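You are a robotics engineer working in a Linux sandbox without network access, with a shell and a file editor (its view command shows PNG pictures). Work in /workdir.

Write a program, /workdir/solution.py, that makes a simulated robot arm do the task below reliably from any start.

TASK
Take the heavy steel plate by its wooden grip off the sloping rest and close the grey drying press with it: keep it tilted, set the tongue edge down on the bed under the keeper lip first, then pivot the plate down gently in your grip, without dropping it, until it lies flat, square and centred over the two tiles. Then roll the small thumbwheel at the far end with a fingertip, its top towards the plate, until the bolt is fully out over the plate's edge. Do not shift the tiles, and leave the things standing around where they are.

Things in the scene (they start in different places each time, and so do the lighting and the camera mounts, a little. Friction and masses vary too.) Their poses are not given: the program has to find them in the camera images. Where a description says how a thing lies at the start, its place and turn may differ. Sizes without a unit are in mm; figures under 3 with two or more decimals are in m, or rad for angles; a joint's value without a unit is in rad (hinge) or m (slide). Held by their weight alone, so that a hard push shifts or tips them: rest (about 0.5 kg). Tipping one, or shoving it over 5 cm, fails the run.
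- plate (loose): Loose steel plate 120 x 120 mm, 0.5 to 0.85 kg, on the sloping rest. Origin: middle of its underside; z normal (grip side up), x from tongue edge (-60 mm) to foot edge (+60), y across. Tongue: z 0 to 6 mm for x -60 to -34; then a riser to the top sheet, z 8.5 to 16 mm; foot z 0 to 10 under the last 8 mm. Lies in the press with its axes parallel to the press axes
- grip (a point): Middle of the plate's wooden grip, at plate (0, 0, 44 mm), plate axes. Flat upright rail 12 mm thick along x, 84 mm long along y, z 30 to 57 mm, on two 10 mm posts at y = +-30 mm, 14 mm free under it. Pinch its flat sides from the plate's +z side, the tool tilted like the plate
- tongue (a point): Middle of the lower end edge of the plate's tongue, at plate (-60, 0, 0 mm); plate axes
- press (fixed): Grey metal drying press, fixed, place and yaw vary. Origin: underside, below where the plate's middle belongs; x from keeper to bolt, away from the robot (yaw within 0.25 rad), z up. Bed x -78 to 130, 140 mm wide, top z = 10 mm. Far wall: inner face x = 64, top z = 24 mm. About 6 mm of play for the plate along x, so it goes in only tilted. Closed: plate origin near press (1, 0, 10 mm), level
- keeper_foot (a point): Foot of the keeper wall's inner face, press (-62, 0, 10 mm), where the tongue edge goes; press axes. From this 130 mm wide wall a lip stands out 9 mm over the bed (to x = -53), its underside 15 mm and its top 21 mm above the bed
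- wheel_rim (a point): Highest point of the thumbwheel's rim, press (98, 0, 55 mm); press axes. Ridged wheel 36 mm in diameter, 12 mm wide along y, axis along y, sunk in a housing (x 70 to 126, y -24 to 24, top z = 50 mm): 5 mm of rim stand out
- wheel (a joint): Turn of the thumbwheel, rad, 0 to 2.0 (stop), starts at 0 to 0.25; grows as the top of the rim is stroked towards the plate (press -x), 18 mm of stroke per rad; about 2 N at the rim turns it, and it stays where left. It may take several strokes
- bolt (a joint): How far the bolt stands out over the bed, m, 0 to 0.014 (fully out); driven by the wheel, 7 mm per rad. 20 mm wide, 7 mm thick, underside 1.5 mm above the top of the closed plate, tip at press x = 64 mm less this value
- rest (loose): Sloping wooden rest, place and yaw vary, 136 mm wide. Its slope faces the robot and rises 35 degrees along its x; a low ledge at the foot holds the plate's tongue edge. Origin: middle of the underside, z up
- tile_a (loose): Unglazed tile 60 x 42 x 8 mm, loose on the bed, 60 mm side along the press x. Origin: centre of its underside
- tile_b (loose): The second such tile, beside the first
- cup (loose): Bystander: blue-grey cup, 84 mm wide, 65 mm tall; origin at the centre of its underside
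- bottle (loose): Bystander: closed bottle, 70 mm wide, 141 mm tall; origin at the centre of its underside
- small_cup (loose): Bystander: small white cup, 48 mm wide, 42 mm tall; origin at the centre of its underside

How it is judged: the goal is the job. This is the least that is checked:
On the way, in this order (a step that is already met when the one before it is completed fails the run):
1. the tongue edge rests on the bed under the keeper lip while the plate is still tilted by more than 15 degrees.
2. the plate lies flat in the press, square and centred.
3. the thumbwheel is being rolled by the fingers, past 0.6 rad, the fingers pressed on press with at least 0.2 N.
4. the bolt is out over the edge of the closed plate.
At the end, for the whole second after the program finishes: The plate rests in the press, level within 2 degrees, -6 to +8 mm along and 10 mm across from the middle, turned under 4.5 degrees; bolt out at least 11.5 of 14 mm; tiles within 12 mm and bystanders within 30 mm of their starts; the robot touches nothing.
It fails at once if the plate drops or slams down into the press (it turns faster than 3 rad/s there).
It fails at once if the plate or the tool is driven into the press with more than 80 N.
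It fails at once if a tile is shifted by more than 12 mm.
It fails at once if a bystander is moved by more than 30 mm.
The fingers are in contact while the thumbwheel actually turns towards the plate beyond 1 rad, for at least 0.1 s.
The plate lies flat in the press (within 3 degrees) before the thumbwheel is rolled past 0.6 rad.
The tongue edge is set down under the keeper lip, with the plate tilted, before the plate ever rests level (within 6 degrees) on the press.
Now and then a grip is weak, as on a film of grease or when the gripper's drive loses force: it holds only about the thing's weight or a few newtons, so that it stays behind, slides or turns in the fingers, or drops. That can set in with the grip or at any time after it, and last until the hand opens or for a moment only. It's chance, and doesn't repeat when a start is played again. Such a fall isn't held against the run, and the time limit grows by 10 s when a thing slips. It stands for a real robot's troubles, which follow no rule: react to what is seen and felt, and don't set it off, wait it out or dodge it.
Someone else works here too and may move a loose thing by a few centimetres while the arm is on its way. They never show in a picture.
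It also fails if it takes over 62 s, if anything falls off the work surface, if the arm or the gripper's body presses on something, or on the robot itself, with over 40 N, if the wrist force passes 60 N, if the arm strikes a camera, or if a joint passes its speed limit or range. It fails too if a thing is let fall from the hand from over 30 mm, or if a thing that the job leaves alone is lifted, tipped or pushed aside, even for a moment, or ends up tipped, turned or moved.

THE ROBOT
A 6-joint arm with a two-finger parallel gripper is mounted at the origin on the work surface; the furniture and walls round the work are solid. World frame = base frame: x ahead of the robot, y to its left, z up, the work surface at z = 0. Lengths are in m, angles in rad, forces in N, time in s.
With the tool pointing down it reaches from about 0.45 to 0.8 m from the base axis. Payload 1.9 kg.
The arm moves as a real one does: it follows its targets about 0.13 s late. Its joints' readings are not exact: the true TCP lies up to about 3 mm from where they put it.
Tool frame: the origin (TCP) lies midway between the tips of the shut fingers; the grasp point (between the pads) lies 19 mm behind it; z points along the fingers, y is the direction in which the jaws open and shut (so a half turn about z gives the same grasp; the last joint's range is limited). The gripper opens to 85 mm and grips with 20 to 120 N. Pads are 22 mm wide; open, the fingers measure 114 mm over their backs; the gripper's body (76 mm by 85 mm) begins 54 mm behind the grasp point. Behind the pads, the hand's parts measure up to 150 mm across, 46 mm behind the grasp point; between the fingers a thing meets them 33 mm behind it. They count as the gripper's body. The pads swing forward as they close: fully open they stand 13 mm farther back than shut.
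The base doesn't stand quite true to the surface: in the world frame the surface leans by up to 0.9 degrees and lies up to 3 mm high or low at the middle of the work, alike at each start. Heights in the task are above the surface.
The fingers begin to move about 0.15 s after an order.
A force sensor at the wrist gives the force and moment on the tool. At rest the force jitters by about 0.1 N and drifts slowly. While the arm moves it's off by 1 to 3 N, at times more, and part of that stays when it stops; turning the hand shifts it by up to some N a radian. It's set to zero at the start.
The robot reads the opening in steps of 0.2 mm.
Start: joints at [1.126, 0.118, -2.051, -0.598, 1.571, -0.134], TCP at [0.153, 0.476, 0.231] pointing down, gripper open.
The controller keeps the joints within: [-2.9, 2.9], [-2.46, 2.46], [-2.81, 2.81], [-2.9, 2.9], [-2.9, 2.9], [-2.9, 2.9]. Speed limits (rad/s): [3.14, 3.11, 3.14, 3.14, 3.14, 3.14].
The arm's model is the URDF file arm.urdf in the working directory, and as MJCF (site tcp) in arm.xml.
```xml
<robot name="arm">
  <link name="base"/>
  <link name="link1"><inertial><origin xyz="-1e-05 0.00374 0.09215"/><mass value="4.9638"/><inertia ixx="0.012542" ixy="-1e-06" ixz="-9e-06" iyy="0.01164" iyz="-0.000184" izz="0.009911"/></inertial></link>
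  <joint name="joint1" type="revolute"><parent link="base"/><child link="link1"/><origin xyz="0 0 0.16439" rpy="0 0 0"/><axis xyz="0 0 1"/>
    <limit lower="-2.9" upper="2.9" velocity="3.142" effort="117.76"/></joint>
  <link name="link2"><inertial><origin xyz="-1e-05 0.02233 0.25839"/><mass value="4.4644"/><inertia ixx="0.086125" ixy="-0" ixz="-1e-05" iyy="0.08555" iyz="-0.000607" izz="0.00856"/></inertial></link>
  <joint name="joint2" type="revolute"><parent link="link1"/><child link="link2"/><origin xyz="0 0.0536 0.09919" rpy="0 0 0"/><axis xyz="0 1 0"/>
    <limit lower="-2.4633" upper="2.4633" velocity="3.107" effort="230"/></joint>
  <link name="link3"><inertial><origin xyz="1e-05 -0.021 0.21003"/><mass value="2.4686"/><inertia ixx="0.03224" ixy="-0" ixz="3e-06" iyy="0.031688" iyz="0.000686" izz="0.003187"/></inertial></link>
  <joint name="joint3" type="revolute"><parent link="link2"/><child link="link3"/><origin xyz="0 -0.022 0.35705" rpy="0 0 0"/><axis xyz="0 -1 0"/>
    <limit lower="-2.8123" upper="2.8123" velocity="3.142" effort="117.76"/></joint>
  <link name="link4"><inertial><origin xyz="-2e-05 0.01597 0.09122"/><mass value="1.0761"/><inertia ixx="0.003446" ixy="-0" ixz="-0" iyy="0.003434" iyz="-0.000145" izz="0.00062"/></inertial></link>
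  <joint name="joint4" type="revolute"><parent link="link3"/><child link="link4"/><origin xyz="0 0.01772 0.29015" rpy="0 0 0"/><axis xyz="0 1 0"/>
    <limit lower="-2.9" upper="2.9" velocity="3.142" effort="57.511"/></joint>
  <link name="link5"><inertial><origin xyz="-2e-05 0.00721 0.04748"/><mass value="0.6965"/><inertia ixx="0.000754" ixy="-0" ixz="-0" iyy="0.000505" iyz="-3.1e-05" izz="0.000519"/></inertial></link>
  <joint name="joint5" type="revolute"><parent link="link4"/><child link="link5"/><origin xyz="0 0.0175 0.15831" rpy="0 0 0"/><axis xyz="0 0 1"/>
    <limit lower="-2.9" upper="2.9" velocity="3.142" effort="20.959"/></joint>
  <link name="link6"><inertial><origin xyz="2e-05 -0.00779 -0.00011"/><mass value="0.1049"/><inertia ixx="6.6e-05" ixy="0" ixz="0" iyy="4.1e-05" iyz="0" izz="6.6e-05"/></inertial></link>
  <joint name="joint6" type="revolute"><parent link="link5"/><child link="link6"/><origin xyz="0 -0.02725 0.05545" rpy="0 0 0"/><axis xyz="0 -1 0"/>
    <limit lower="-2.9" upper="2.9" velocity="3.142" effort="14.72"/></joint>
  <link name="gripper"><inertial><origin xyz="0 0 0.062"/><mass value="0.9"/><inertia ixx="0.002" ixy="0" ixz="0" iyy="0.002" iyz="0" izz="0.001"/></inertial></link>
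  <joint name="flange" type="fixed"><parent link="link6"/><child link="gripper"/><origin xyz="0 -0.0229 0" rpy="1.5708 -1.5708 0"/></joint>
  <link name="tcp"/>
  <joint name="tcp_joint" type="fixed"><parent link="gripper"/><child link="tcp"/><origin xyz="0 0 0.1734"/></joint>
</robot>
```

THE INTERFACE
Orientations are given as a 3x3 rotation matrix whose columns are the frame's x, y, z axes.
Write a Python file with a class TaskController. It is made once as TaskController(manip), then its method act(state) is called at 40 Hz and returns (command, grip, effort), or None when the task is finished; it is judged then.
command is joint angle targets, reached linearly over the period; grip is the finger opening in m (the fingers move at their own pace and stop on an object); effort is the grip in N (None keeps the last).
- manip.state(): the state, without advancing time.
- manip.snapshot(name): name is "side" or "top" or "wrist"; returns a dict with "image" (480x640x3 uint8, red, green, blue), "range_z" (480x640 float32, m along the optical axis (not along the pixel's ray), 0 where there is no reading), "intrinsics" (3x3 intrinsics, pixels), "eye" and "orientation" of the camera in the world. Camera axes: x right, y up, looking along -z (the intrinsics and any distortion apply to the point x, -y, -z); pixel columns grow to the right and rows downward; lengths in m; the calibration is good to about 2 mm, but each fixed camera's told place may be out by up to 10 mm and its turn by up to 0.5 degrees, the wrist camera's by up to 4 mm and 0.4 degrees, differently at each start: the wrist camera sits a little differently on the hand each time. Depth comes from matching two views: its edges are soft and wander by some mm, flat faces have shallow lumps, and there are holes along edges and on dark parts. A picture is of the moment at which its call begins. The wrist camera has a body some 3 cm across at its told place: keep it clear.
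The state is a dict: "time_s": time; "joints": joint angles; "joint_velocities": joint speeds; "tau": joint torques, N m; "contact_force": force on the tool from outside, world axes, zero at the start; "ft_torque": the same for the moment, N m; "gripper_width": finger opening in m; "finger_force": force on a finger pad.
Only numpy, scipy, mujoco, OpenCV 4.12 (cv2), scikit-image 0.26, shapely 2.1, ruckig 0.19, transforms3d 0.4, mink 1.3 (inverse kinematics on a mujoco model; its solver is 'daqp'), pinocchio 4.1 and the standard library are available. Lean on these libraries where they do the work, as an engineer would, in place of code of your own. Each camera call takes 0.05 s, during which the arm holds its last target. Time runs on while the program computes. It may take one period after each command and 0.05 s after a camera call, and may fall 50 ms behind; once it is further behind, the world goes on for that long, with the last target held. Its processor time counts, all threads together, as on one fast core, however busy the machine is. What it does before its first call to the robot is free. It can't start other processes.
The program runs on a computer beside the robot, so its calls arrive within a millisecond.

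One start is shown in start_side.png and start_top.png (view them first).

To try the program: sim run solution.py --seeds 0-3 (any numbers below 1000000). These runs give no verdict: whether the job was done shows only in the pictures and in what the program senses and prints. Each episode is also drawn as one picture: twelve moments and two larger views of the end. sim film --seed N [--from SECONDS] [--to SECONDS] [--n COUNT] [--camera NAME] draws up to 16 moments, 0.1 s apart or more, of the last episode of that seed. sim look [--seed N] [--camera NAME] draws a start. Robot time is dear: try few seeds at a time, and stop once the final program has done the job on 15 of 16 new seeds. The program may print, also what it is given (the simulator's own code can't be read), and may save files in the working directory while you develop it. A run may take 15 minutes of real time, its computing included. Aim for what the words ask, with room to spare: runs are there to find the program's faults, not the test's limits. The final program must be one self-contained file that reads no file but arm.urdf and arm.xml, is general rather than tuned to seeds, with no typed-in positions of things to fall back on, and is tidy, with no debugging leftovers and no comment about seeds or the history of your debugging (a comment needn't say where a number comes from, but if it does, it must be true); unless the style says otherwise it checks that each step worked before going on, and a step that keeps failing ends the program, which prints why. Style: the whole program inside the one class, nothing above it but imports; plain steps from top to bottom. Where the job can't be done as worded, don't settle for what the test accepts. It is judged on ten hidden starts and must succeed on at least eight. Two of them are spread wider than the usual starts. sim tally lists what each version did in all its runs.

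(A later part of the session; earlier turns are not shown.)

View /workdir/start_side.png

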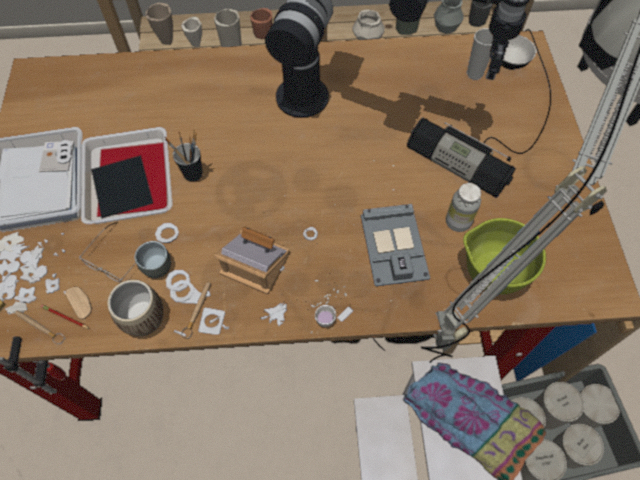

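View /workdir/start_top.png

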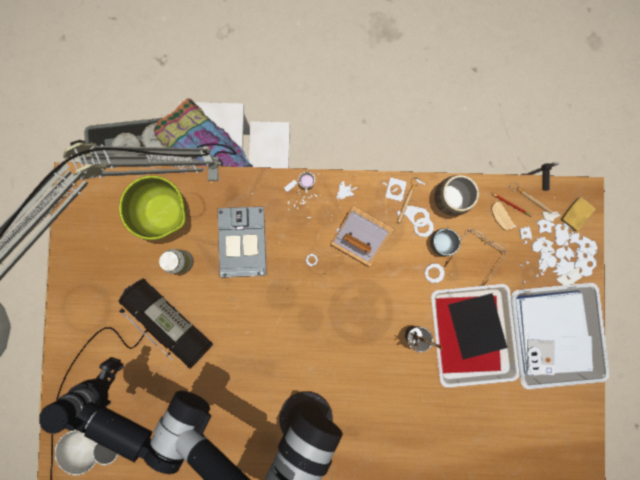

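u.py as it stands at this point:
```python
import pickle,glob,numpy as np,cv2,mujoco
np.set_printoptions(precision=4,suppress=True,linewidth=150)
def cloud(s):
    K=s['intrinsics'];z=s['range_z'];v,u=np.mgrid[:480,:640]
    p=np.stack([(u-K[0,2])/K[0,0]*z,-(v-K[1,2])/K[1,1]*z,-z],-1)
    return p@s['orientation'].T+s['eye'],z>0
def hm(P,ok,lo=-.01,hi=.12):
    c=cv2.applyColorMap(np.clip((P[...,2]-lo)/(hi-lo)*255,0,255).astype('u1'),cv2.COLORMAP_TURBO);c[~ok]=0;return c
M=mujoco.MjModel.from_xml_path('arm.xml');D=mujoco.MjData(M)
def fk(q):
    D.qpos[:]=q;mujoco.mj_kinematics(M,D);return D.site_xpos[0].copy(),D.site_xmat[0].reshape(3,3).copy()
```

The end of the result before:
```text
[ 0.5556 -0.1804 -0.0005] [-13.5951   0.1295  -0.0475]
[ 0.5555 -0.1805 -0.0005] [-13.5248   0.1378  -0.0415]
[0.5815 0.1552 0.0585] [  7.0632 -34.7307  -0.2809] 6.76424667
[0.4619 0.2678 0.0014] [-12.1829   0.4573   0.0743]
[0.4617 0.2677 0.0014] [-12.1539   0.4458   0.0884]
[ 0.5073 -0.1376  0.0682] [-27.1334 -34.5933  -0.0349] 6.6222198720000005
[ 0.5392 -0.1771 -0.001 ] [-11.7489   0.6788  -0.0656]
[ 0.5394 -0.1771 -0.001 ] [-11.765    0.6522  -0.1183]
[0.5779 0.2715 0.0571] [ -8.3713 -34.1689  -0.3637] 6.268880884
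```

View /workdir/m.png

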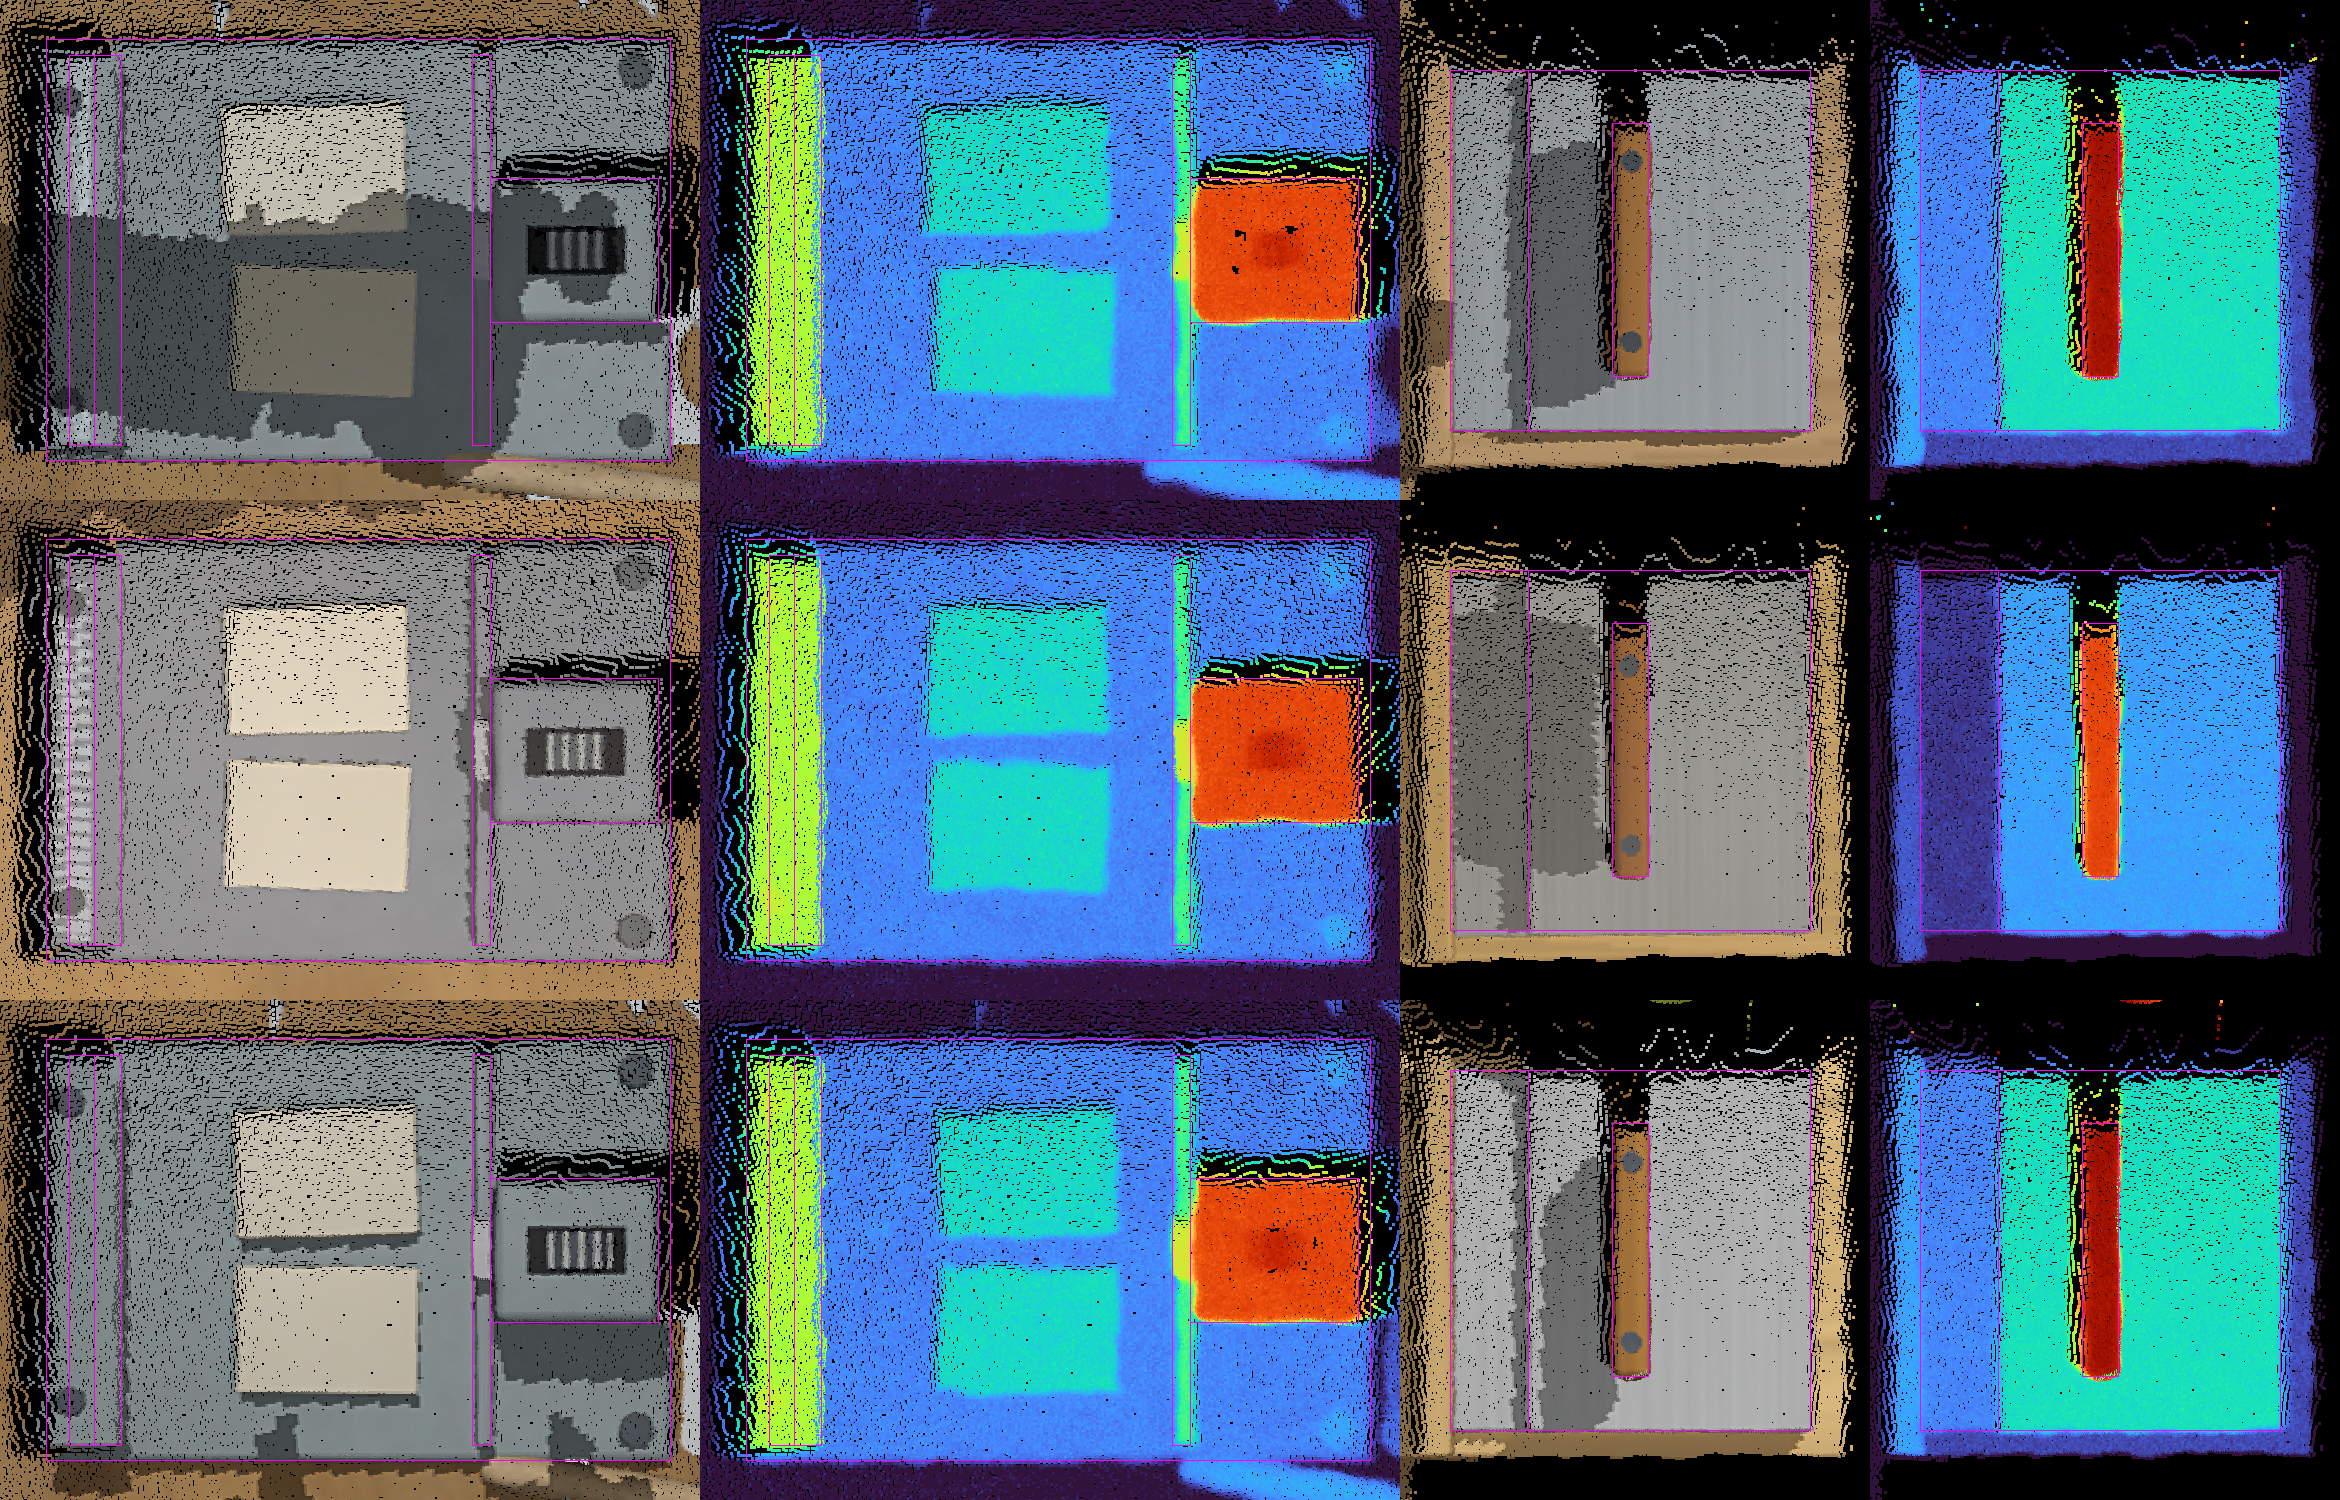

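```bash
cd /workdir; cat > t4.py <<'E'
from u import *
rows=[]
for f in sorted(glob.glob('d/v_*')):
    d=pickle.load(open(f,'rb'));w=d['shut'];P,ok=cloud(w);p0,R=fk(w['state']['joints']);p=(P[ok]-p0)@R;col=w['image'][ok][:,::-1]
    print(w['state']['gripper_width'],w['state']['finger_force'],w['state']['contact_force'],p0-w['target'][:3,3])
    k=(abs(p[:,0])<.03)&(abs(p[:,1])<.03)&(p[:,2]>-.05)&(p[:,2]<.015);p=p[k];col=col[k]
    A=np.full((650,1200,3),255,'u1')
    for q,c in zip(p,col):
        cc=tuple(int(x) for x in cv2.applyColorMap(np.uint8([[np.clip((q[0]+.005)/.025*255,0,255)]]),cv2.COLORMAP_TURBO)[0,0])
        cv2.circle(A,(int(300+q[1]*1e4),int(500+q[2]*1e4)),2,cc,-1);cv2.circle(A,(int(900+q[0]*1e4),int(500+q[2]*1e4)),2,tuple(map(int,c)),-1)
    cv2.line(A,(0,500),(1200,500),(0,0,255));
    for x in(300,900,1010):cv2.line(A,(x,0),(x,650),(0,0,255))
    rows.append(np.hstack([A,cv2.resize(w['image'][285:385,315:415,::-1]*np.uint8(2),(650,650),interpolation=0)]))
cv2.imwrite('m.png',cv2.resize(np.vstack(rows),None,fx=.7,fy=.7,interpolation=cv2.INTER_AREA))
E
python t4.py
```

View /workdir/m.png

```text
0.0 0.0 [-0.429  -0.8819 -0.208 ] [-0.     -0.0003  0.    ]
0.0 0.0 [-0.3727  0.9611 -0.2127] [0. 0. 0.]
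0.0 0.0 [ 0.0758 -0.0408  0.3588] [-0.     -0.0002  0.    ]
```

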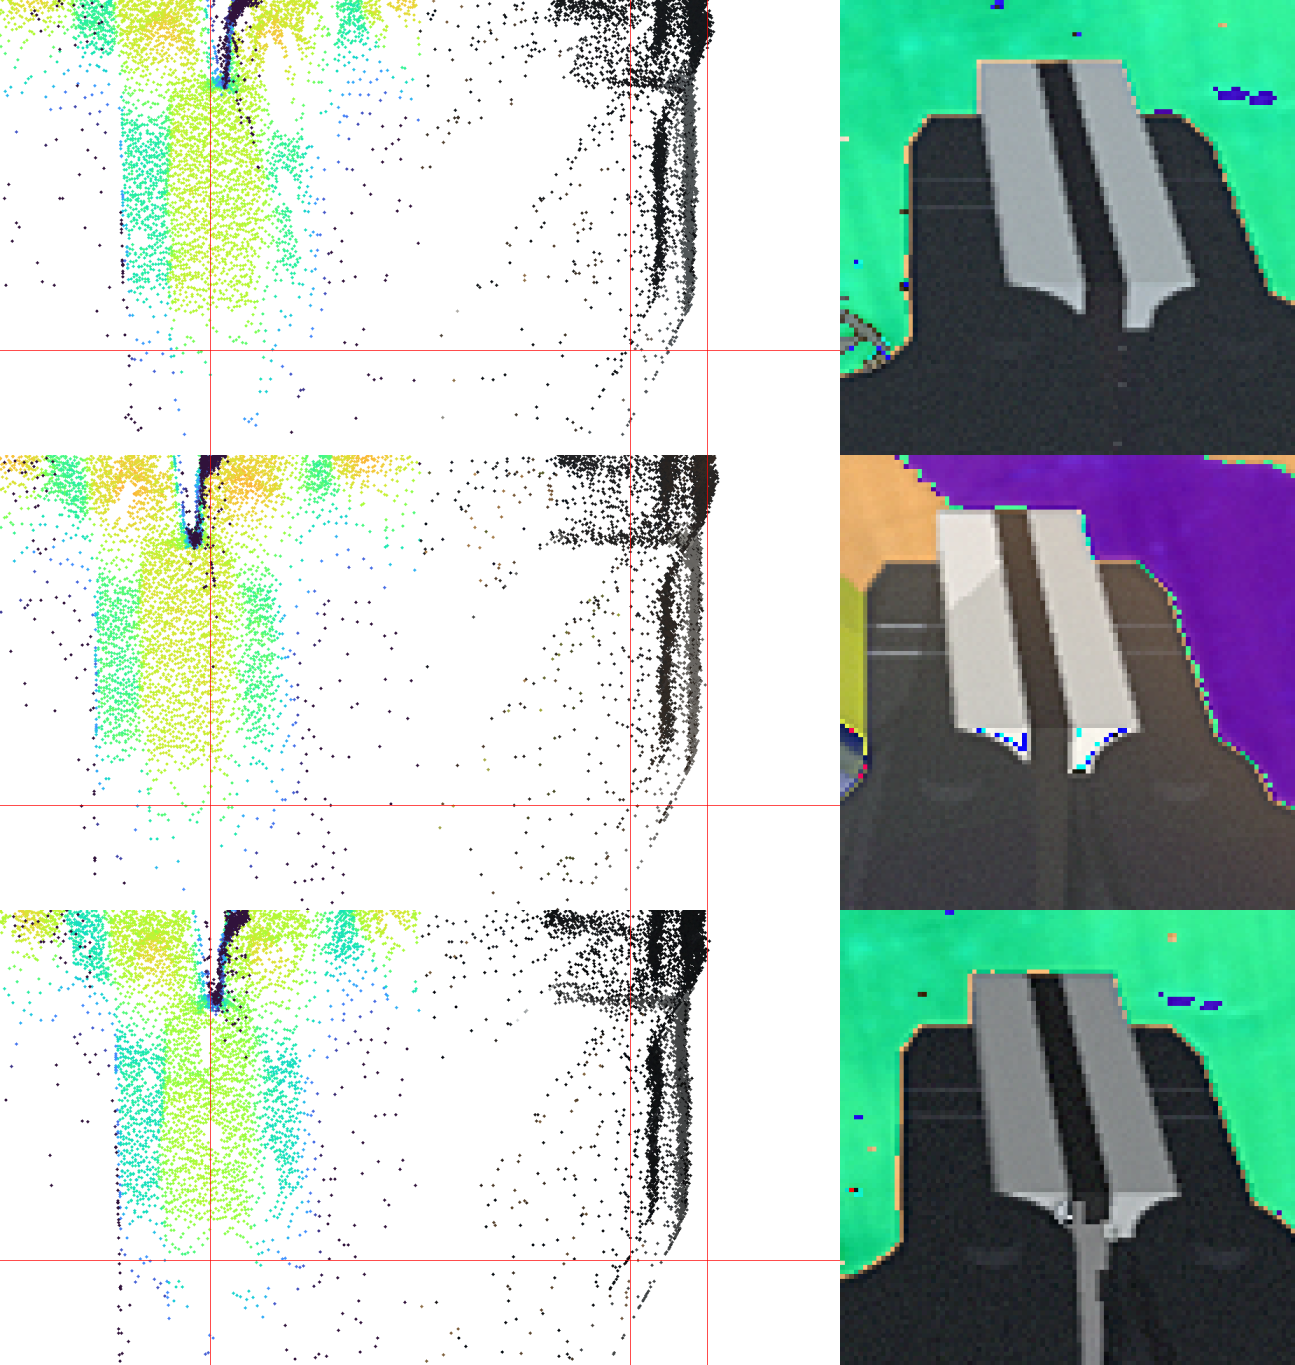

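```bash
cd /workdir; cat > solution.py <<'E'
import cv2
import mink
import mujoco
import numpy as np
import ruckig
from scipy import ndimage
from scipy.optimize import least_squares
from scipy.spatial import cKDTree
from scipy.spatial.transform import Rotation


class TaskController:
    """Closes the drying press with the steel plate, then rolls the bolt out.

    The job is a generator that yields one command per period. Poses are 4x4 matrices; units are m, rad, N, s.
    """

    class Retry(Exception):
        """Placing the plate went wrong in a way that a fresh grip may cure."""

    class Stop(Exception):
        """The job can't go on."""

    DT = 0.025
    JOINT_RANGE = np.array([2.9, 2.46, 2.81, 2.9, 2.9, 2.9]) - 0.01

    # Shapes, as boxes (x0, x1, y0, y1, z0, z1) in each thing's own frame. Slabs reach below
    # their true underside, so that a fit can't mistake the top face for it.
    PRESS = np.array([[-78, 130, -70, 70, -30, 10],     # bed
                      [-78, -53, -65, 65, -30, 31],     # keeper and its lip
                      [64, 70, -65, 65, -30, 24],       # far wall
                      [70, 126, -24, 24, -30, 50]]) / 1000      # wheel housing
    PLATE = np.array([[-60, -30, -60, 60, -30, 6],      # tongue
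                      [-34, 60, -60, 60, -30, 16],      # top sheet
                      [-6, 6, -42, 42, 30, 57]]) / 1000         # grip rail
    BED = 0.010
    KEEPER = -0.062
    TONGUE = -0.060
    WHEEL = np.array([0.098, 0.0, 0.055])
    REST_SLOPE = np.radians(35)

    AREA = (0.28, 0.90, -0.50, 0.50)    # part of the table that is searched: x0, x1, y0, y1
    CELL = 0.004                        # of the height map
    TILT = np.radians(25)               # of the plate as its tongue goes under the lip
    PINCH = 0.022                       # height of the fingertips in the plate's frame
    OPEN = 0.042
    EFFORT = 100.0

    def __init__(self, manip):
        cv2.setNumThreads(1)
        self.manip = manip
        self.arm = mink.Configuration(mujoco.MjModel.from_xml_path("arm.xml"))
        self.tcp_task = mink.FrameTask("tcp", "site", position_cost=1.0, orientation_cost=0.3)
        self.camera_offset = np.zeros(3)    # correction of the wrist camera's place, tool axes
        self.grip = 0.0
        self.weight = None                  # of the plate, while it hangs in the hand
        self.tongue_was_set = False
        self.state = manip.state()
        self.q = np.array(self.state["joints"])
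        self.target = self.forward(self.q)
        self.steps = self.job()

    def act(self, state):
        self.state = state
        try:
            return next(self.steps, None)
        except (self.Stop, self.Retry) as why:
            print(f"Stopped: {why}")
            return None

    # ------------------------------------------------------------------ the job

    def job(self):
        press, plate = self.survey()
        yield from self.measure_press(press)
        yield from self.close_press(plate)
        yield from self.roll_bolt_out()
        print("Done: the plate lies in the press and the bolt is out.")

    def survey(self):
        """Rough poses of the press and of the plate on its rest, from the top camera."""
        self.heights = self.height_map(self.manip.snapshot("top"))
        press = self.match(self.PRESS, [self.pose(yaw=a) for a in np.arange(-0.5, 0.51, 0.1)], rim=4)
        plate = self.match(self.PLATE, [self.pose((0, 0, 0.065), a, self.REST_SLOPE)
                                        for a in np.arange(-1.05, 1.06, 0.15)], rim=0)
        return press, plate

    def measure_press(self, rough):
        yield from self.swing(rough @ self.hand((0.02, 0.04, 0.19)))
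        yield from self.wait(0.3)
        self.calibrate_camera()
        self.grip = self.OPEN
        points = self.look()
        self.press = self.fit(self.PRESS, points, self.fit(self.PRESS, points, rough))
        if self.coverage(self.PRESS, points, self.press) < 0.5:
            raise self.Stop("the press was not recognised")

    def close_press(self, plate):
        self.plate = plate      # where it was last seen or held
        for _ in range(5):
            try:
                yield from self.locate_plate()
                if not (self.tongue_was_set and self.is_closed()):
                    yield from self.grasp()
                    yield from self.lift()
                    yield from self.carry()
                    yield from self.set_tongue()
                    yield from self.pivot_down()
                    yield from self.let_go()
                    yield from self.check_closed()
                return
            except self.Retry as why:
                print(f"{self.state['time_s']:.1f} s: {why}; trying again")
                yield from self.let_go()
        raise self.Stop("the plate could not be placed in five tries")

    def locate_plate(self):
        """Look for the plate where it should be, then from higher up."""
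        for height in (0.19, 0.30):
            view = self.pose((*self.plate[:2, 3], 0), self.yaw(self.plate)) @ self.hand((-0.02, 0.02, height))
            if np.linalg.norm(view[:2, 3] - self.target[:2, 3]) > 0.1 and self.target[2, 3] < 0.18:
                yield from self.line(self.shifted(self.target, (0, 0, 0.19 - self.target[2, 3])))
            yield from self.swing(view)
            yield from self.wait(0.25)
            if self.see_plate():
                return
        raise self.Stop("the plate was not found")

    def grasp(self):
        """Close in on the rail with a fresh look at each stage, as the plate may have been moved."""
        for _ in range(4):
            yield from self.line(self.plate @ self.hand((0, 0, 0.075)))
            if not (yield from self.plate_stayed(0.012)):
                continue
            yield from self.line(self.plate @ self.hand((0, 0, 0.068)))
            if (yield from self.line(self.plate @ self.hand((0, 0, self.PINCH)), speed=0.08, guard=10.0)):
                raise self.Retry("the fingers met something on the way to the grip")
            if (yield from self.plate_stayed(0.004)):
                break
            yield from self.line(self.target @ self.pose((0, 0, -0.05)))
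        else:
            raise self.Retry("the plate keeps moving")
        yield from self.line(self.plate @ self.hand((0, 0, self.PINCH)))
        self.unloaded = self.force()
        for self.grip in np.linspace(self.OPEN, 0.0, 28):
            yield self.command()
        yield from self.wait(0.35)
        if not 0.008 < self.state["gripper_width"] < 0.016:
            raise self.Retry("the fingers did not close on the rail")
        self.see_plate_in_hand()

    def plate_stayed(self, tolerance):
        before = self.plate
        yield from self.wait(0.25)
        if not self.see_plate():
            raise self.Retry("the plate is no longer where it was")
        return self.gap(before, self.plate) < tolerance

    def lift(self):
        """Raise the plate a little and check that it came along."""
        start, gripped = self.target, self.in_hand
        tongue = self.local(self.press, (self.plate @ self.pose((self.TONGUE, 0, 0)))[:3, 3])
        if -0.066 < tongue[0] < -0.045 and abs(tongue[1]) < 0.1 and tongue[2] < 0.022:
            yield from self.unhook(tongue)
        yield from self.line(self.shifted(self.target, (0, 0, 0.012)), speed=0.04)
        yield from self.wait(0.25)
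        self.see_plate_in_hand()
        weight = self.unloaded[2] - self.force()[2]
        if self.gap(gripped, self.in_hand) > 0.004 or weight < 2.5:
            yield from self.line(start, speed=0.025, guard=max(weight, 0) + 3.0)
            raise self.Retry("the plate slid in the fingers as it was lifted")
        self.weight = weight

    def unhook(self, tongue):
        """Take a badly lying plate's tongue out from under the lip."""
        yaw = self.yaw(np.linalg.inv(self.press) @ self.plate)
        yield from self.line(self.holding(tongue + (0.001, 0, 0.002), self.TILT, yaw), speed=0.05, guard=25.0)
        yield from self.line(self.holding((-0.044, tongue[1], self.BED + 0.004), self.TILT, yaw), speed=0.04, guard=25.0)

    def carry(self):
        """Bring the tilted plate over the bed, clear of everything on the way."""
        over_bed = self.holding((-0.044, 0, self.BED + 0.028), self.TILT)
        lowest = (self.plate @ self.pose((self.TONGUE, 0, 0)))[2, 3]
        height = self.carry_height(self.plate[:2, 3], self.press[:2, 3])
        yield from self.line(self.shifted(self.target, (0, 0, max(height - lowest, 0))))
        yield from self.swing(self.shifted(over_bed, (0, 0, height - self.BED - 0.028)), pace=0.6)
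        yield from self.line(over_bed, guard=10.0)
        yield from self.wait(0.25)
        self.see_plate_in_hand()

    def set_tongue(self):
        """Pass the tongue under the lip, feel for the bed, then for the keeper wall."""
        x, z = self.press[:3, 0], self.press[:3, 2]
        yield from self.line(self.holding((-0.045, 0, self.BED + 0.028), self.TILT))
        self.weight = None
        yield from self.line(self.holding((-0.045, 0, self.BED + 0.004), self.TILT), speed=0.04, guard=4.0)
        yield from self.line(self.shifted(self.target, -0.009 * x), speed=0.03, guard=6.0)
        yield from self.wait(0.2)
        self.hanging = self.force()
        if not (yield from self.touch(-z, 0.012, 2.5)):
            raise self.Stop("the tongue did not meet the bed")
        yield from self.line(self.shifted(self.target, 0.0003 * z))
        yield from self.wait(0.15)
        if not (yield from self.touch(-x, 0.012, 4.0)):
            raise self.Stop("the tongue did not meet the keeper wall")
        yield from self.wait(0.2)
        self.see_plate_in_hand()
        self.tongue_was_set = True

    def pivot_down(self):
        """Turn the plate about its tongue edge, which is kept lightly on the bed, until the press carries it."""
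        edge = self.local(self.press, (self.target @ self.in_hand @ self.pose((self.TONGUE, 0, 0)))[:3, 3])
        seen = np.linalg.inv(self.press) @ self.target @ self.in_hand
        tilt, yaw = np.arcsin(seen[2, 0]), self.yaw(seen)
        for s in self.ramp(3.0):
            push = self.press[:3, :3].T @ (self.force() - self.hanging)
            edge[2] += np.clip(0.0003 * (push[2] - 3.5), -0.003, 0.005) * self.DT
            edge[0] += 0.0003 * (push[0] - np.clip(push[0], -3, 3)) * self.DT
            yield self.command(self.holding(edge, tilt * (1 - s), yaw))
        yield from self.wait(0.2)
        for _ in range(60):
            if self.force()[2] - self.hanging[2] > 8.0:
                break
            yield self.command(self.shifted(self.target, (0, 0, -0.002 * self.DT)))
        self.plate = self.target @ self.in_hand

    def let_go(self):
        self.weight = None
        for self.grip in np.linspace(self.state["gripper_width"], self.OPEN, 16):
            yield self.command()
        yield from self.wait(0.25)
        yield from self.line(self.target @ self.pose((0, 0, -0.055)))

    def check_closed(self):
        yield from self.wait(0.25)
        if not (self.see_plate() and self.is_closed()):
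            raise self.Retry("the plate does not lie flat and square in the press")

    def is_closed(self):
        seen = np.linalg.inv(self.press) @ self.plate
        return (np.all(abs(seen[:3, 3] - (0.001, 0, self.BED)) < (0.006, 0.007, 0.005))
                and seen[2, 2] > np.cos(np.radians(1.8)) and abs(self.yaw(seen)) < np.radians(3.5))

    def roll_bolt_out(self):
        """Stroke the wheel with the shut fingertips until the bolt is seen to have stopped, fully out."""
        self.grip = 0.0
        start = self.WHEEL + (0.008, 0, 0)
        yield from self.line(self.press @ self.hand(start + (0, 0, 0.03)))
        out, clearance = 0.0, 0.006
        for _ in range(7):
            yield from self.line(self.press @ self.hand(start + (0, 0, clearance)), speed=0.08, guard=10.0)
            yield from self.wait(0.2)
            free = self.force()
            if not (yield from self.touch(-self.press[:3, 2], clearance + 0.005, 3.0)):
                raise self.Stop("the fingertips did not meet the wheel")
            tip = self.local(self.press, self.target[:3, 3])
            start[2], clearance = tip[2], 0.003
            for s in self.ramp(1.0):
                push = self.press[:3, :3].T @ (self.force() - free)
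                tip[0] = start[0] - 0.016 * s
                tip[2] += np.clip(0.0003 * (push[2] - 7.0), -0.003, 0.005) * self.DT
                yield self.command(self.press @ self.hand(tip))
            yield from self.wait(0.1)
            yield from self.line(self.press @ self.hand((tip[0], 0, start[2] + clearance + 0.001)))
            yield from self.wait(0.15)
            before, out = out, self.bolt_out()
            if out > 0.0125 and out - before < 0.002:
                break
        else:
            raise self.Stop(f"the bolt is only {out * 1000:.1f} mm out")
        yield from self.line(self.shifted(self.target, (0, 0, 0.06)))
        yield from self.wait(0.2)

    # ------------------------------------------------------------------ seeing

    @staticmethod
    def cloud(shot, step):
        """World points of every step-th pixel that has a depth."""
        K, depth = shot["intrinsics"], shot["range_z"][::step, ::step]
        v, u = np.nonzero(depth > 0)
        rays = np.c_[(u * step - K[0, 2]) / K[0, 0], (K[1, 2] - v * step) / K[1, 1], -np.ones(len(u))]
        return (rays * depth[v, u, None]) @ shot["orientation"].T + shot["eye"]

    def look(self):
        """Points seen by the wrist camera, without the hand's own."""
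        self.seen_from = self.tool()
        points = self.cloud(self.manip.snapshot("wrist"), 2) + self.seen_from[:3, :3] @ self.camera_offset
        p = self.local(self.seen_from, points)
        own = (abs(p[:, 0]) < 0.018) & (abs(p[:, 1]) < 0.08) & (p[:, 2] < 0.004) | (p[:, 2] < -0.05)
        return points[~own & (points[:, 2] > -0.02)]

    def calibrate_camera(self):
        """The shut pads' side face shows the wrist camera's error along the jaws' direction."""
        p = self.local(self.tool(), self.cloud(self.manip.snapshot("wrist"), 1))
        p = p[np.all(abs(p - (0.01, 0, -0.02)) < (0.012, 0.02, 0.01), axis=1)]
        if len(p) < 100:
            raise self.Stop("the wrist camera does not see the fingers")
        face = p[p[:, 0] > np.percentile(p[:, 0], 80) - 0.0012]
        self.camera_offset[1] = -np.mean(np.percentile(face[:, 1], [10, 90]))

    def raster(self, points, x0, x1, y0, y1):
        """Greatest height in each cell, -1 where there is no point."""
        shape = round((x1 - x0) / self.CELL), round((y1 - y0) / self.CELL)
        cells = np.floor((points[:, :2] - (x0, y0)) / self.CELL).astype(int)
        inside = np.all((cells >= 0) & (cells < shape), axis=1)
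        heights = np.full(shape, -1, np.float32)
        np.maximum.at(heights, tuple(cells[inside].T), points[inside, 2])
        return heights

    def height_map(self, shot):
        """Heights above the table's plane."""
        points = self.cloud(shot, 1)
        points = points[np.all((points[:, :2] > self.AREA[::2]) & (points[:, :2] < self.AREA[1::2]), axis=1)]
        basis = np.c_[points[:, :2], np.ones(len(points))]
        table = abs(points[:, 2]) < 0.03
        for band in (0.01, 0.006, 0.004):
            above = points[:, 2] - basis @ np.linalg.lstsq(basis[table], points[table, 2], rcond=None)[0]
            table = abs(above - np.median(above[table])) < band
        heights = self.raster(np.c_[points[:, :2], above], *self.AREA)
        nearest = ndimage.distance_transform_edt(heights == -1, return_distances=False, return_indices=True)
        return np.clip(heights[tuple(nearest)], 0, 0.4)

    def carry_height(self, start, end):
        """Height for the plate's lowest edge that clears the rest and whatever stands between two places."""
        cells = np.indices(self.heights.shape).reshape(2, -1).T * self.CELL + self.AREA[::2]
        near = cKDTree(np.linspace(start, end, 20)).query(cells)[0] < 0.10
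        return max(0.11, np.percentile(self.heights.ravel()[near], 99.7) + 0.012)

    @staticmethod
    def top_faces(boxes, step):
        """Points on the boxes' uncovered top faces."""
        faces = [np.mgrid[b[0] + step / 2:b[1]:step, b[2] + step / 2:b[3]:step, b[5]:b[5]:1j].reshape(3, -1).T
                 for b in boxes]
        p = np.vstack(faces)[:, None]
        covered = np.all((p[..., :2] > boxes[:, 0:4:2]) & (p < boxes[:, 1::2])[..., :2], axis=2) & (p[..., 2] < boxes[:, 5])
        return p[~covered.any(axis=1), 0]

    def match(self, boxes, poses, rim):
        """Slide the shape, in each of the poses and with a rim of bare table, over the height map."""
        faces, half, found = self.top_faces(boxes, 0.002), (0.16 if rim else 0.10), []
        for pose in poses:
            shape = self.raster(faces @ pose[:3, :3].T + pose[:3, 3], -half, half, -half, half)
            mask = cv2.dilate(np.float32(shape > -1), np.ones((2 * rim + 1, 2 * rim + 1)))
            shape = ndimage.gaussian_filter(np.maximum(shape, 0), 1.0)
            error = cv2.matchTemplate(self.heights, shape, cv2.TM_SQDIFF, mask=mask) / mask.sum()
            cell = np.array(np.unravel_index(error.argmin(), error.shape))
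            found.append((error.min(), self.shifted(pose, (*(cell * self.CELL + half + self.AREA[::2]), 0))))
        return min(found, key=lambda f: f[0])[1]

    @staticmethod
    def distance(boxes, p):
        """Signed distance of points from the boxes."""
        p = p.T[None]
        d = np.maximum(boxes[:, 0::2, None] - p, p - boxes[:, 1::2, None])
        return np.min(np.sqrt(np.sum(np.maximum(d, 0) ** 2, axis=1)) + np.minimum(d.max(axis=1), 0), axis=0)

    def fit(self, boxes, points, pose):
        """Refine a thing's pose so that the points near it lie on its surface."""
        def nudge(x):
            move = self.pose(x[:3])
            move[:3, :3] = Rotation.from_rotvec(10 * x[3:]).as_matrix()
            return move

        points = points[np.all(abs(points - pose[:3, 3]) < 0.17, axis=1)]
        for gate, scale, count in ((0.02, 0.005, 1000), (0.008, 0.002, 1500), (0.003, 0.001, 5000)):
            p = self.local(pose, points)
            p = p[(p[:, 2] > 0.003) & (abs(self.distance(boxes, p)) < gate)]
            if len(p) < 100:
                break
            p = p[np.random.default_rng(0).permutation(len(p))[:count]]
            pose = pose @ nudge(least_squares(lambda x: self.distance(boxes, self.local(nudge(x), p)), np.zeros(6),
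                                              loss="soft_l1", f_scale=scale / 2, x_scale=0.005, max_nfev=10).x)
        return pose

    def coverage(self, boxes, points, pose):
        """Share of a thing's top faces on which points were seen."""
        p = self.local(pose, points)
        p = p[np.all(abs(p) < 0.14, axis=1)]
        return np.mean(cKDTree(p).query(self.top_faces(boxes, 0.005), distance_upper_bound=0.0025)[0] < 1)

    def plate_guesses(self, points):
        """Poses for which a rail-shaped ridge stands at the grip's height over a flat patch."""
        def thinned(p, size):
            return p[np.unique(np.floor(p / size) @ (1e6, 1e3, 1), return_index=True)[1]]

        points = thinned(points[points[:, 2] > 0.005], 0.003)
        tree, found = cKDTree(points), []
        for spot in thinned(points, 0.025):
            patch = points[tree.query_ball_point(spot, 0.014)]
            if len(patch) < 40:
                continue
            spread, axes = np.linalg.eigh(np.cov(patch.T))
            up = axes[:, 0] * np.sign(axes[2, 0])
            if spread[0] > 0.0008 ** 2 or up[2] < 0.5:
                continue
            rail = points[tree.query_ball_point(spot + 0.041 * up, 0.085)]
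            rail = rail[abs((rail - patch.mean(axis=0)) @ up - 0.041) < 0.003]
            if len(rail) < 40:
                continue
            rail = rail[np.linalg.norm(rail - np.median(rail, axis=0), axis=1) < 0.055]
            if len(rail) < 40:
                continue
            spread, axes = np.linalg.eigh(np.cov(rail.T))
            origin = rail.mean(axis=0) - 0.057 * up
            if spread[1] > 0.006 ** 2 or spread[2] < 0.015 ** 2 or any(np.linalg.norm(origin - f) < 0.012 for f in found):
                continue
            found.append(origin)
            across = np.cross(axes[:, 2], up)
            for x in (across, -across):
                pose = self.pose(origin)
                pose[:3, :3] = Rotation.from_matrix(np.c_[x, np.cross(up, x), up]).as_matrix()
                yield pose

    def see_plate(self):
        """Update the plate's pose from a wrist picture; False if it isn't in view."""
        points = self.look()
        fits = [self.fit(self.PLATE, points, self.plate)]
        if self.coverage(self.PLATE, points, fits[0]) < 0.7:
            fits += [self.fit(self.PLATE, points, guess) for guess in self.plate_guesses(points)]
        shares = [self.coverage(self.PLATE, points, pose) for pose in fits]
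        if max(shares) < 0.45:
            return False
        self.plate = fits[np.argmax(shares)]
        return True

    def see_plate_in_hand(self):
        if self.weight is not None:
            self.plate = self.tool() @ self.in_hand
        seen = self.see_plate()
        self.in_hand = np.linalg.inv(self.seen_from) @ self.plate
        rail = (self.in_hand @ self.pose((0, 0, 0.057)))[:3, 3]
        if not seen or rail[2] > 0.002 or abs(rail[1]) > 0.01:
            raise self.Retry("the plate is not in the hand")

    def bolt_out(self):
        """How far the bolt stands out, from where its top face ends over the plate."""
        p = self.local(self.press, self.look())
        p = p[np.all(abs(p - (0.062, 0, 0.04)) < (0.022, 0.006, 0.02), axis=1)]
        sheet = np.median(p[p[:, 0] < 0.045, 2])
        return 0.064 - np.percentile(p[p[:, 2] > sheet + 0.00425, 0], 1)

    # ------------------------------------------------------------------ poses

    @staticmethod
    def pose(place=(0, 0, 0), yaw=0.0, tilt=0.0):
        """A positive tilt raises the frame's +x end."""
        pose = np.eye(4)
        pose[:3, :3] = Rotation.from_euler("ZY", [yaw, -tilt]).as_matrix()
        pose[:3, 3] = place
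        return pose

    def hand(self, place):
        """The tool in a thing's frame: pointing along its -z, jaws along its x, camera on its -y side."""
        pose = self.pose(place)
        pose[:3, :3] = [[0, -1, 0], [-1, 0, 0], [0, 0, -1]]
        return pose

    def holding(self, edge, tilt, yaw=0.0):
        """The tool pose that puts the held plate's tongue edge at a place in the press's frame."""
        return self.press @ self.pose(edge, yaw, tilt) @ self.pose((-self.TONGUE, 0, 0)) @ np.linalg.inv(self.in_hand)

    def shifted(self, pose, offset):
        return self.pose(offset) @ pose

    @staticmethod
    def local(frame, points):
        return (points - frame[:3, 3]) @ frame[:3, :3]

    @staticmethod
    def yaw(pose):
        return np.arctan2(-pose[0, 1], pose[1, 1])

    @staticmethod
    def gap(a, b):
        """How far the ends of the rail differ between two poses of the plate."""
        return np.linalg.norm((a - b) @ np.array([[0, 0], [-0.042, 0.042], [0.044, 0.044], [1, 1]]), axis=0).max()

    # ------------------------------------------------------------------ moving

    def forward(self, q):
        self.arm.update(q)
        return self.arm.get_transform_frame_to_world("tcp", "site").as_matrix()

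    def inverse(self, pose, q):
        self.arm.update(q)
        self.tcp_task.set_target(mink.SE3.from_matrix(pose))
        for _ in range(40):
            if np.linalg.norm(self.tcp_task.compute_error(self.arm)) < 1e-5:
                if np.all(abs(self.arm.q) < self.JOINT_RANGE):
                    return self.arm.q
                break
            step = mink.solve_ik(self.arm, [self.tcp_task], 1.0, "daqp", damping=1e-7)
            self.arm.integrate_inplace(step / max(1.0, abs(step).max() / 0.3), 1.0)
        raise self.Stop(f"the arm can't reach {np.round(pose[:3, 3], 3)}")

    def tool(self):
        return self.forward(np.array(self.state["joints"]))

    def force(self):
        return np.array(self.state["contact_force"])

    def command(self, pose=None):
        """One period's command; also notices a carried plate leaving the hand."""
        if self.weight is not None:
            if self.state["gripper_width"] < 0.005:
                raise self.Retry("the plate fell out of the hand")
            self.plate = self.tool() @ self.in_hand
        if pose is not None:
            self.q, self.target = self.inverse(pose, self.q), pose
        return self.q.copy(), float(self.grip), self.EFFORT

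    def wait(self, seconds):
        for _ in range(round(seconds / self.DT)):
            yield self.command()

    def ramp(self, seconds):
        """From 0 to 1, a value per period, starting and ending at rest."""
        count = max(2, int(np.ceil(seconds / self.DT)))
        return (1 - np.cos(np.pi * np.arange(1, count + 1) / count)) / 2

    def swing(self, pose, pace=1.0):
        """Move in joint space."""
        plan, path = ruckig.InputParameter(6), ruckig.Trajectory(6)
        plan.current_position, plan.target_position = self.q, self.inverse(pose, self.q)
        plan.max_velocity = pace * np.array([1.0, 0.8, 1.0, 1.2, 1.2, 1.8])
        plan.max_acceleration = pace * np.array([2.0, 1.6, 2.5, 3.0, 3.0, 5.0])
        plan.max_jerk = [15.0] * 6
        plan.synchronization = ruckig.Synchronization.Phase
        ruckig.Ruckig(6).calculate(plan, path)
        for t in np.arange(self.DT, path.duration + self.DT, self.DT):
            self.q = np.array(path.at_time(min(t, path.duration))[0])
            self.target = self.forward(self.q)
            yield self.command()

    def line(self, pose, speed=0.18, guard=np.inf):
        """Move straight. Halts and returns True if the force changes by more than the guard."""
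        start, before = self.target, self.force()
        shift = pose[:3, 3] - start[:3, 3]
        turn = Rotation.from_matrix(pose[:3, :3] @ start[:3, :3].T).as_rotvec()
        length, travel = np.linalg.norm(shift), abs(self.inverse(pose, self.q) - self.q).max()
        for s in self.ramp(max(1.57 * length / speed, np.sqrt(5 * length), 1.57 * travel / 1.2, np.sqrt(1.5 * travel))):
            if np.linalg.norm(self.force() - before) > guard:
                yield self.command(self.tool())
                return True
            step = self.pose(start[:3, 3] + s * shift)
            step[:3, :3] = Rotation.from_rotvec(s * turn).as_matrix() @ start[:3, :3]
            yield self.command(step)
        return False

    def touch(self, direction, reach, threshold, speed=0.006):
        """Creep along a direction until something pushes back; False if nothing does."""
        before = self.force()
        for _ in range(round(reach / speed / self.DT)):
            if (before - self.force()) @ direction > threshold:
                yield self.command(self.shifted(self.target, -0.1 * speed * direction))
                return True
            yield self.command(self.shifted(self.target, speed * self.DT * direction))
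        return False
E
cat > dbg_tail.py <<'E'

import pickle,time,inspect
_Base=TaskController
class TaskController(_Base):
    def __init__(s,m):
        s.L=dict(rows=[],shots=[],ev=[]);s.fn=f'd/r_{time.time_ns()}.pkl'
        class W:
            def state(w): return m.state()
            def snapshot(w,n):
                d=m.snapshot(n);s.L['shots'].append(dict(d,name=n,t=s.state['time_s'],joints=s.state['joints'],plate=getattr(s,'plate',None),press=getattr(s,'press',None),off=s.camera_offset.copy()));return d
        s.last=None
        super().__init__(W())
    def where(s):
        g=s.steps;n=[]
        while g is not None and g.gi_frame is not None: n.append(f'{g.gi_code.co_name}:{g.gi_frame.f_lineno}');g=g.gi_yieldfrom
        return n
    def act(s,st):
        r=super().act(st);w=s.where()
        s.L['rows'].append(dict(st,target=s.target,q=s.q.copy(),grip=s.grip,w=w))
        if r is None or len(s.L['rows'])%800==0 and 0:
            s.L['press']=getattr(s,'press',None);pickle.dump(s.L,open(s.fn,'wb'));print(s.fn,'cam',s.camera_offset[1].round(4))
        return r
    def f(s,T): return f"{np.round(T[:3,3]*1000,1)} {np.round(Rotation.from_matrix(T[:3,:3]).as_euler('ZYX',degrees=True),2)}"
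    def coverage(s,*a):
        s.c=super().coverage(*a);s.cs=getattr(s,'cs',[])+[round(float(s.c),2)];return s.c
    def see_plate(s):
        s.cs=[];r=super().see_plate()
        ih=s.hand((0,0,s.PINCH))@np.linalg.inv(s.seen_from)@s.plate
        print(f"{s.state['time_s']:.1f} {inspect.currentframe().f_back.f_code.co_name[:12]} {s.cs} inpress {s.f(np.linalg.inv(s.press)@s.plate)} inhand {s.f(ih)} F {s.force().round(1)} ff {s.state['finger_force']:.0f}");return r
    def bolt_out(s):
        r=super().bolt_out();print(f"{s.state['time_s']:.1f} bolt {r*1000:.1f}");return r
E
cat > go.sh <<'E'
cat solution.py dbg_tail.py > dev.py; sim run dev.py --seeds $1
E
cat > t5.py <<'E'
from u import *
import time
from solution import *
def mk():
    class Mn:
        def state(s): return dict(joints=[1.126, 0.118, -2.051, -0.598, 1.571, -0.134])
        def snapshot(s,n): return s.shot
    m=Mn();return TaskController(m),m
def f(T): return f"{np.round(T[:3,3]*1000,1)} {np.round(Rotation.from_matrix(T[:3,:3]).as_euler('ZYX',degrees=True),2)}"
if __name__=='__main__':
  for fn in sorted(glob.glob('d/v_*')):
    c,m=mk();d=pickle.load(open(fn,'rb'));t=time.process_time()
    m.shot=d['top'];pr,pl=c.survey();print(f(pr),f(pl),time.process_time()-t,c.carry_height(pl[:2,3],pr[:2,3]))
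    m.shot=d['shut'];c.state=m.shot['state'];c.calibrate_camera();print(c.camera_offset);P=c.look();t=time.process_time()
    T=c.fit(c.PRESS,P,pr);print(f(T),time.process_time()-t);T=c.fit(c.PRESS,P,T);print(f(T),c.coverage(c.PRESS,P,T))
    m.shot=d['plate'];c.state=m.shot['state'];P=c.look();T=c.fit(c.PLATE,P,pl);print(f(T),c.coverage(c.PLATE,P,T));t=time.process_time()
    for g in c.plate_guesses(P):
        T=c.fit(c.PLATE,P,g);print('  g',f(g),f(T),c.coverage(c.PLATE,P,T))
    print(time.process_time()-t)
E
export OPENBLAS_NUM_THREADS=1; python t5.py
```

```text
[ 560. -184.    0.] [-11.46   0.     0.  ] [596. 152.  65.] [  0. -35.   0.] 0.12531443700000006 0.119780235
[ 0.     -0.0007  0.    ]
[ 555.9 -180.8   -0.5] [-13.63   0.13   0.01] 0.14210961900000008
[ 556.  -181.2   -0.5] [-13.86   0.12   0.01] 0.7878260869565218
[582.  155.1  58.9] [  7.04 -34.7   -0.29] 0.9446366782006921
  g [584.1 153.1  59.3] [  6.59 -34.91   0.06] [581.8 155.   58.7] [  7.33 -34.69  -0.45] 0.9429065743944637
  g [584.1 153.1  59.3] [-173.41   34.91   -0.06] [583.  155.   61.1] [-170.44   45.      1.94] 0.5259515570934256
0.24195973700000006
[452. 280.   0.] [-11.46   0.     0.  ] [ 508. -128.   65.] [-25.78 -35.     0.  ] 0.10919693400000008 0.11765424
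[0.     0.0035 0.    ]
[458.5 268.3   1.4] [-12.02   0.42   0.09] 0.14230656900000005
[458.6 268.3   1.4] [-12.11   0.42   0.11] 0.7817391304347826
[ 507.7 -139.1   59.8] [-26.93 -34.56  -0.25] 0.9463667820069204
  g [ 508.3 -141.2   60.1] [153.89  35.1    0.58] [ 508.6 -139.5   61.2] [153.71  45.31   1.52] 0.5588235294117647
  g [ 508.3 -141.2   60.1] [-26.11 -35.1   -0.58] [ 507.6 -139.1   59.7] [-26.89 -34.55  -0.25] 0.9463667820069204
  g [ 652.  -371.8   -2.2] [112.3    5.03  -0.44] [ 654.4 -360.1  -12.5] [115.71  -1.03   4.24] 0.39273356401384085
  g [ 652.  -371.8   -2.2] [-67.7   -5.03   0.44] [ 653.4 -365.    -7.4] [-65.84   7.37  -5.98] 0.18166089965397925
0.3776796010000001
[ 548. -180.    0.] [-11.46   0.     0.  ] [588. 276.  65.] [ -8.59 -35.    -0.  ] 0.12240483499999977 0.11628323
[0.     0.0004 0.    ]
[ 538.8 -177.    -1. ] [-11.69   0.62  -0.09] 0.14572679200000005
[ 538.9 -177.1   -1. ] [-11.68   0.61  -0.09] 0.7791304347826087
[577.3 271.5  56.7] [ -8.57 -34.12  -0.3 ] 0.9515570934256056
  g [579.1 269.4  57.2] [171.2   34.76   0.74] [578.3 271.3  58.8] [174.6   44.62   1.97] 0.5743944636678201
  g [579.1 269.4  57.2] [ -8.8  -34.76  -0.74] [577.3 271.5  56.7] [ -8.57 -34.12  -0.3 ] 0.9515570934256056
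0.2460942290000001
```

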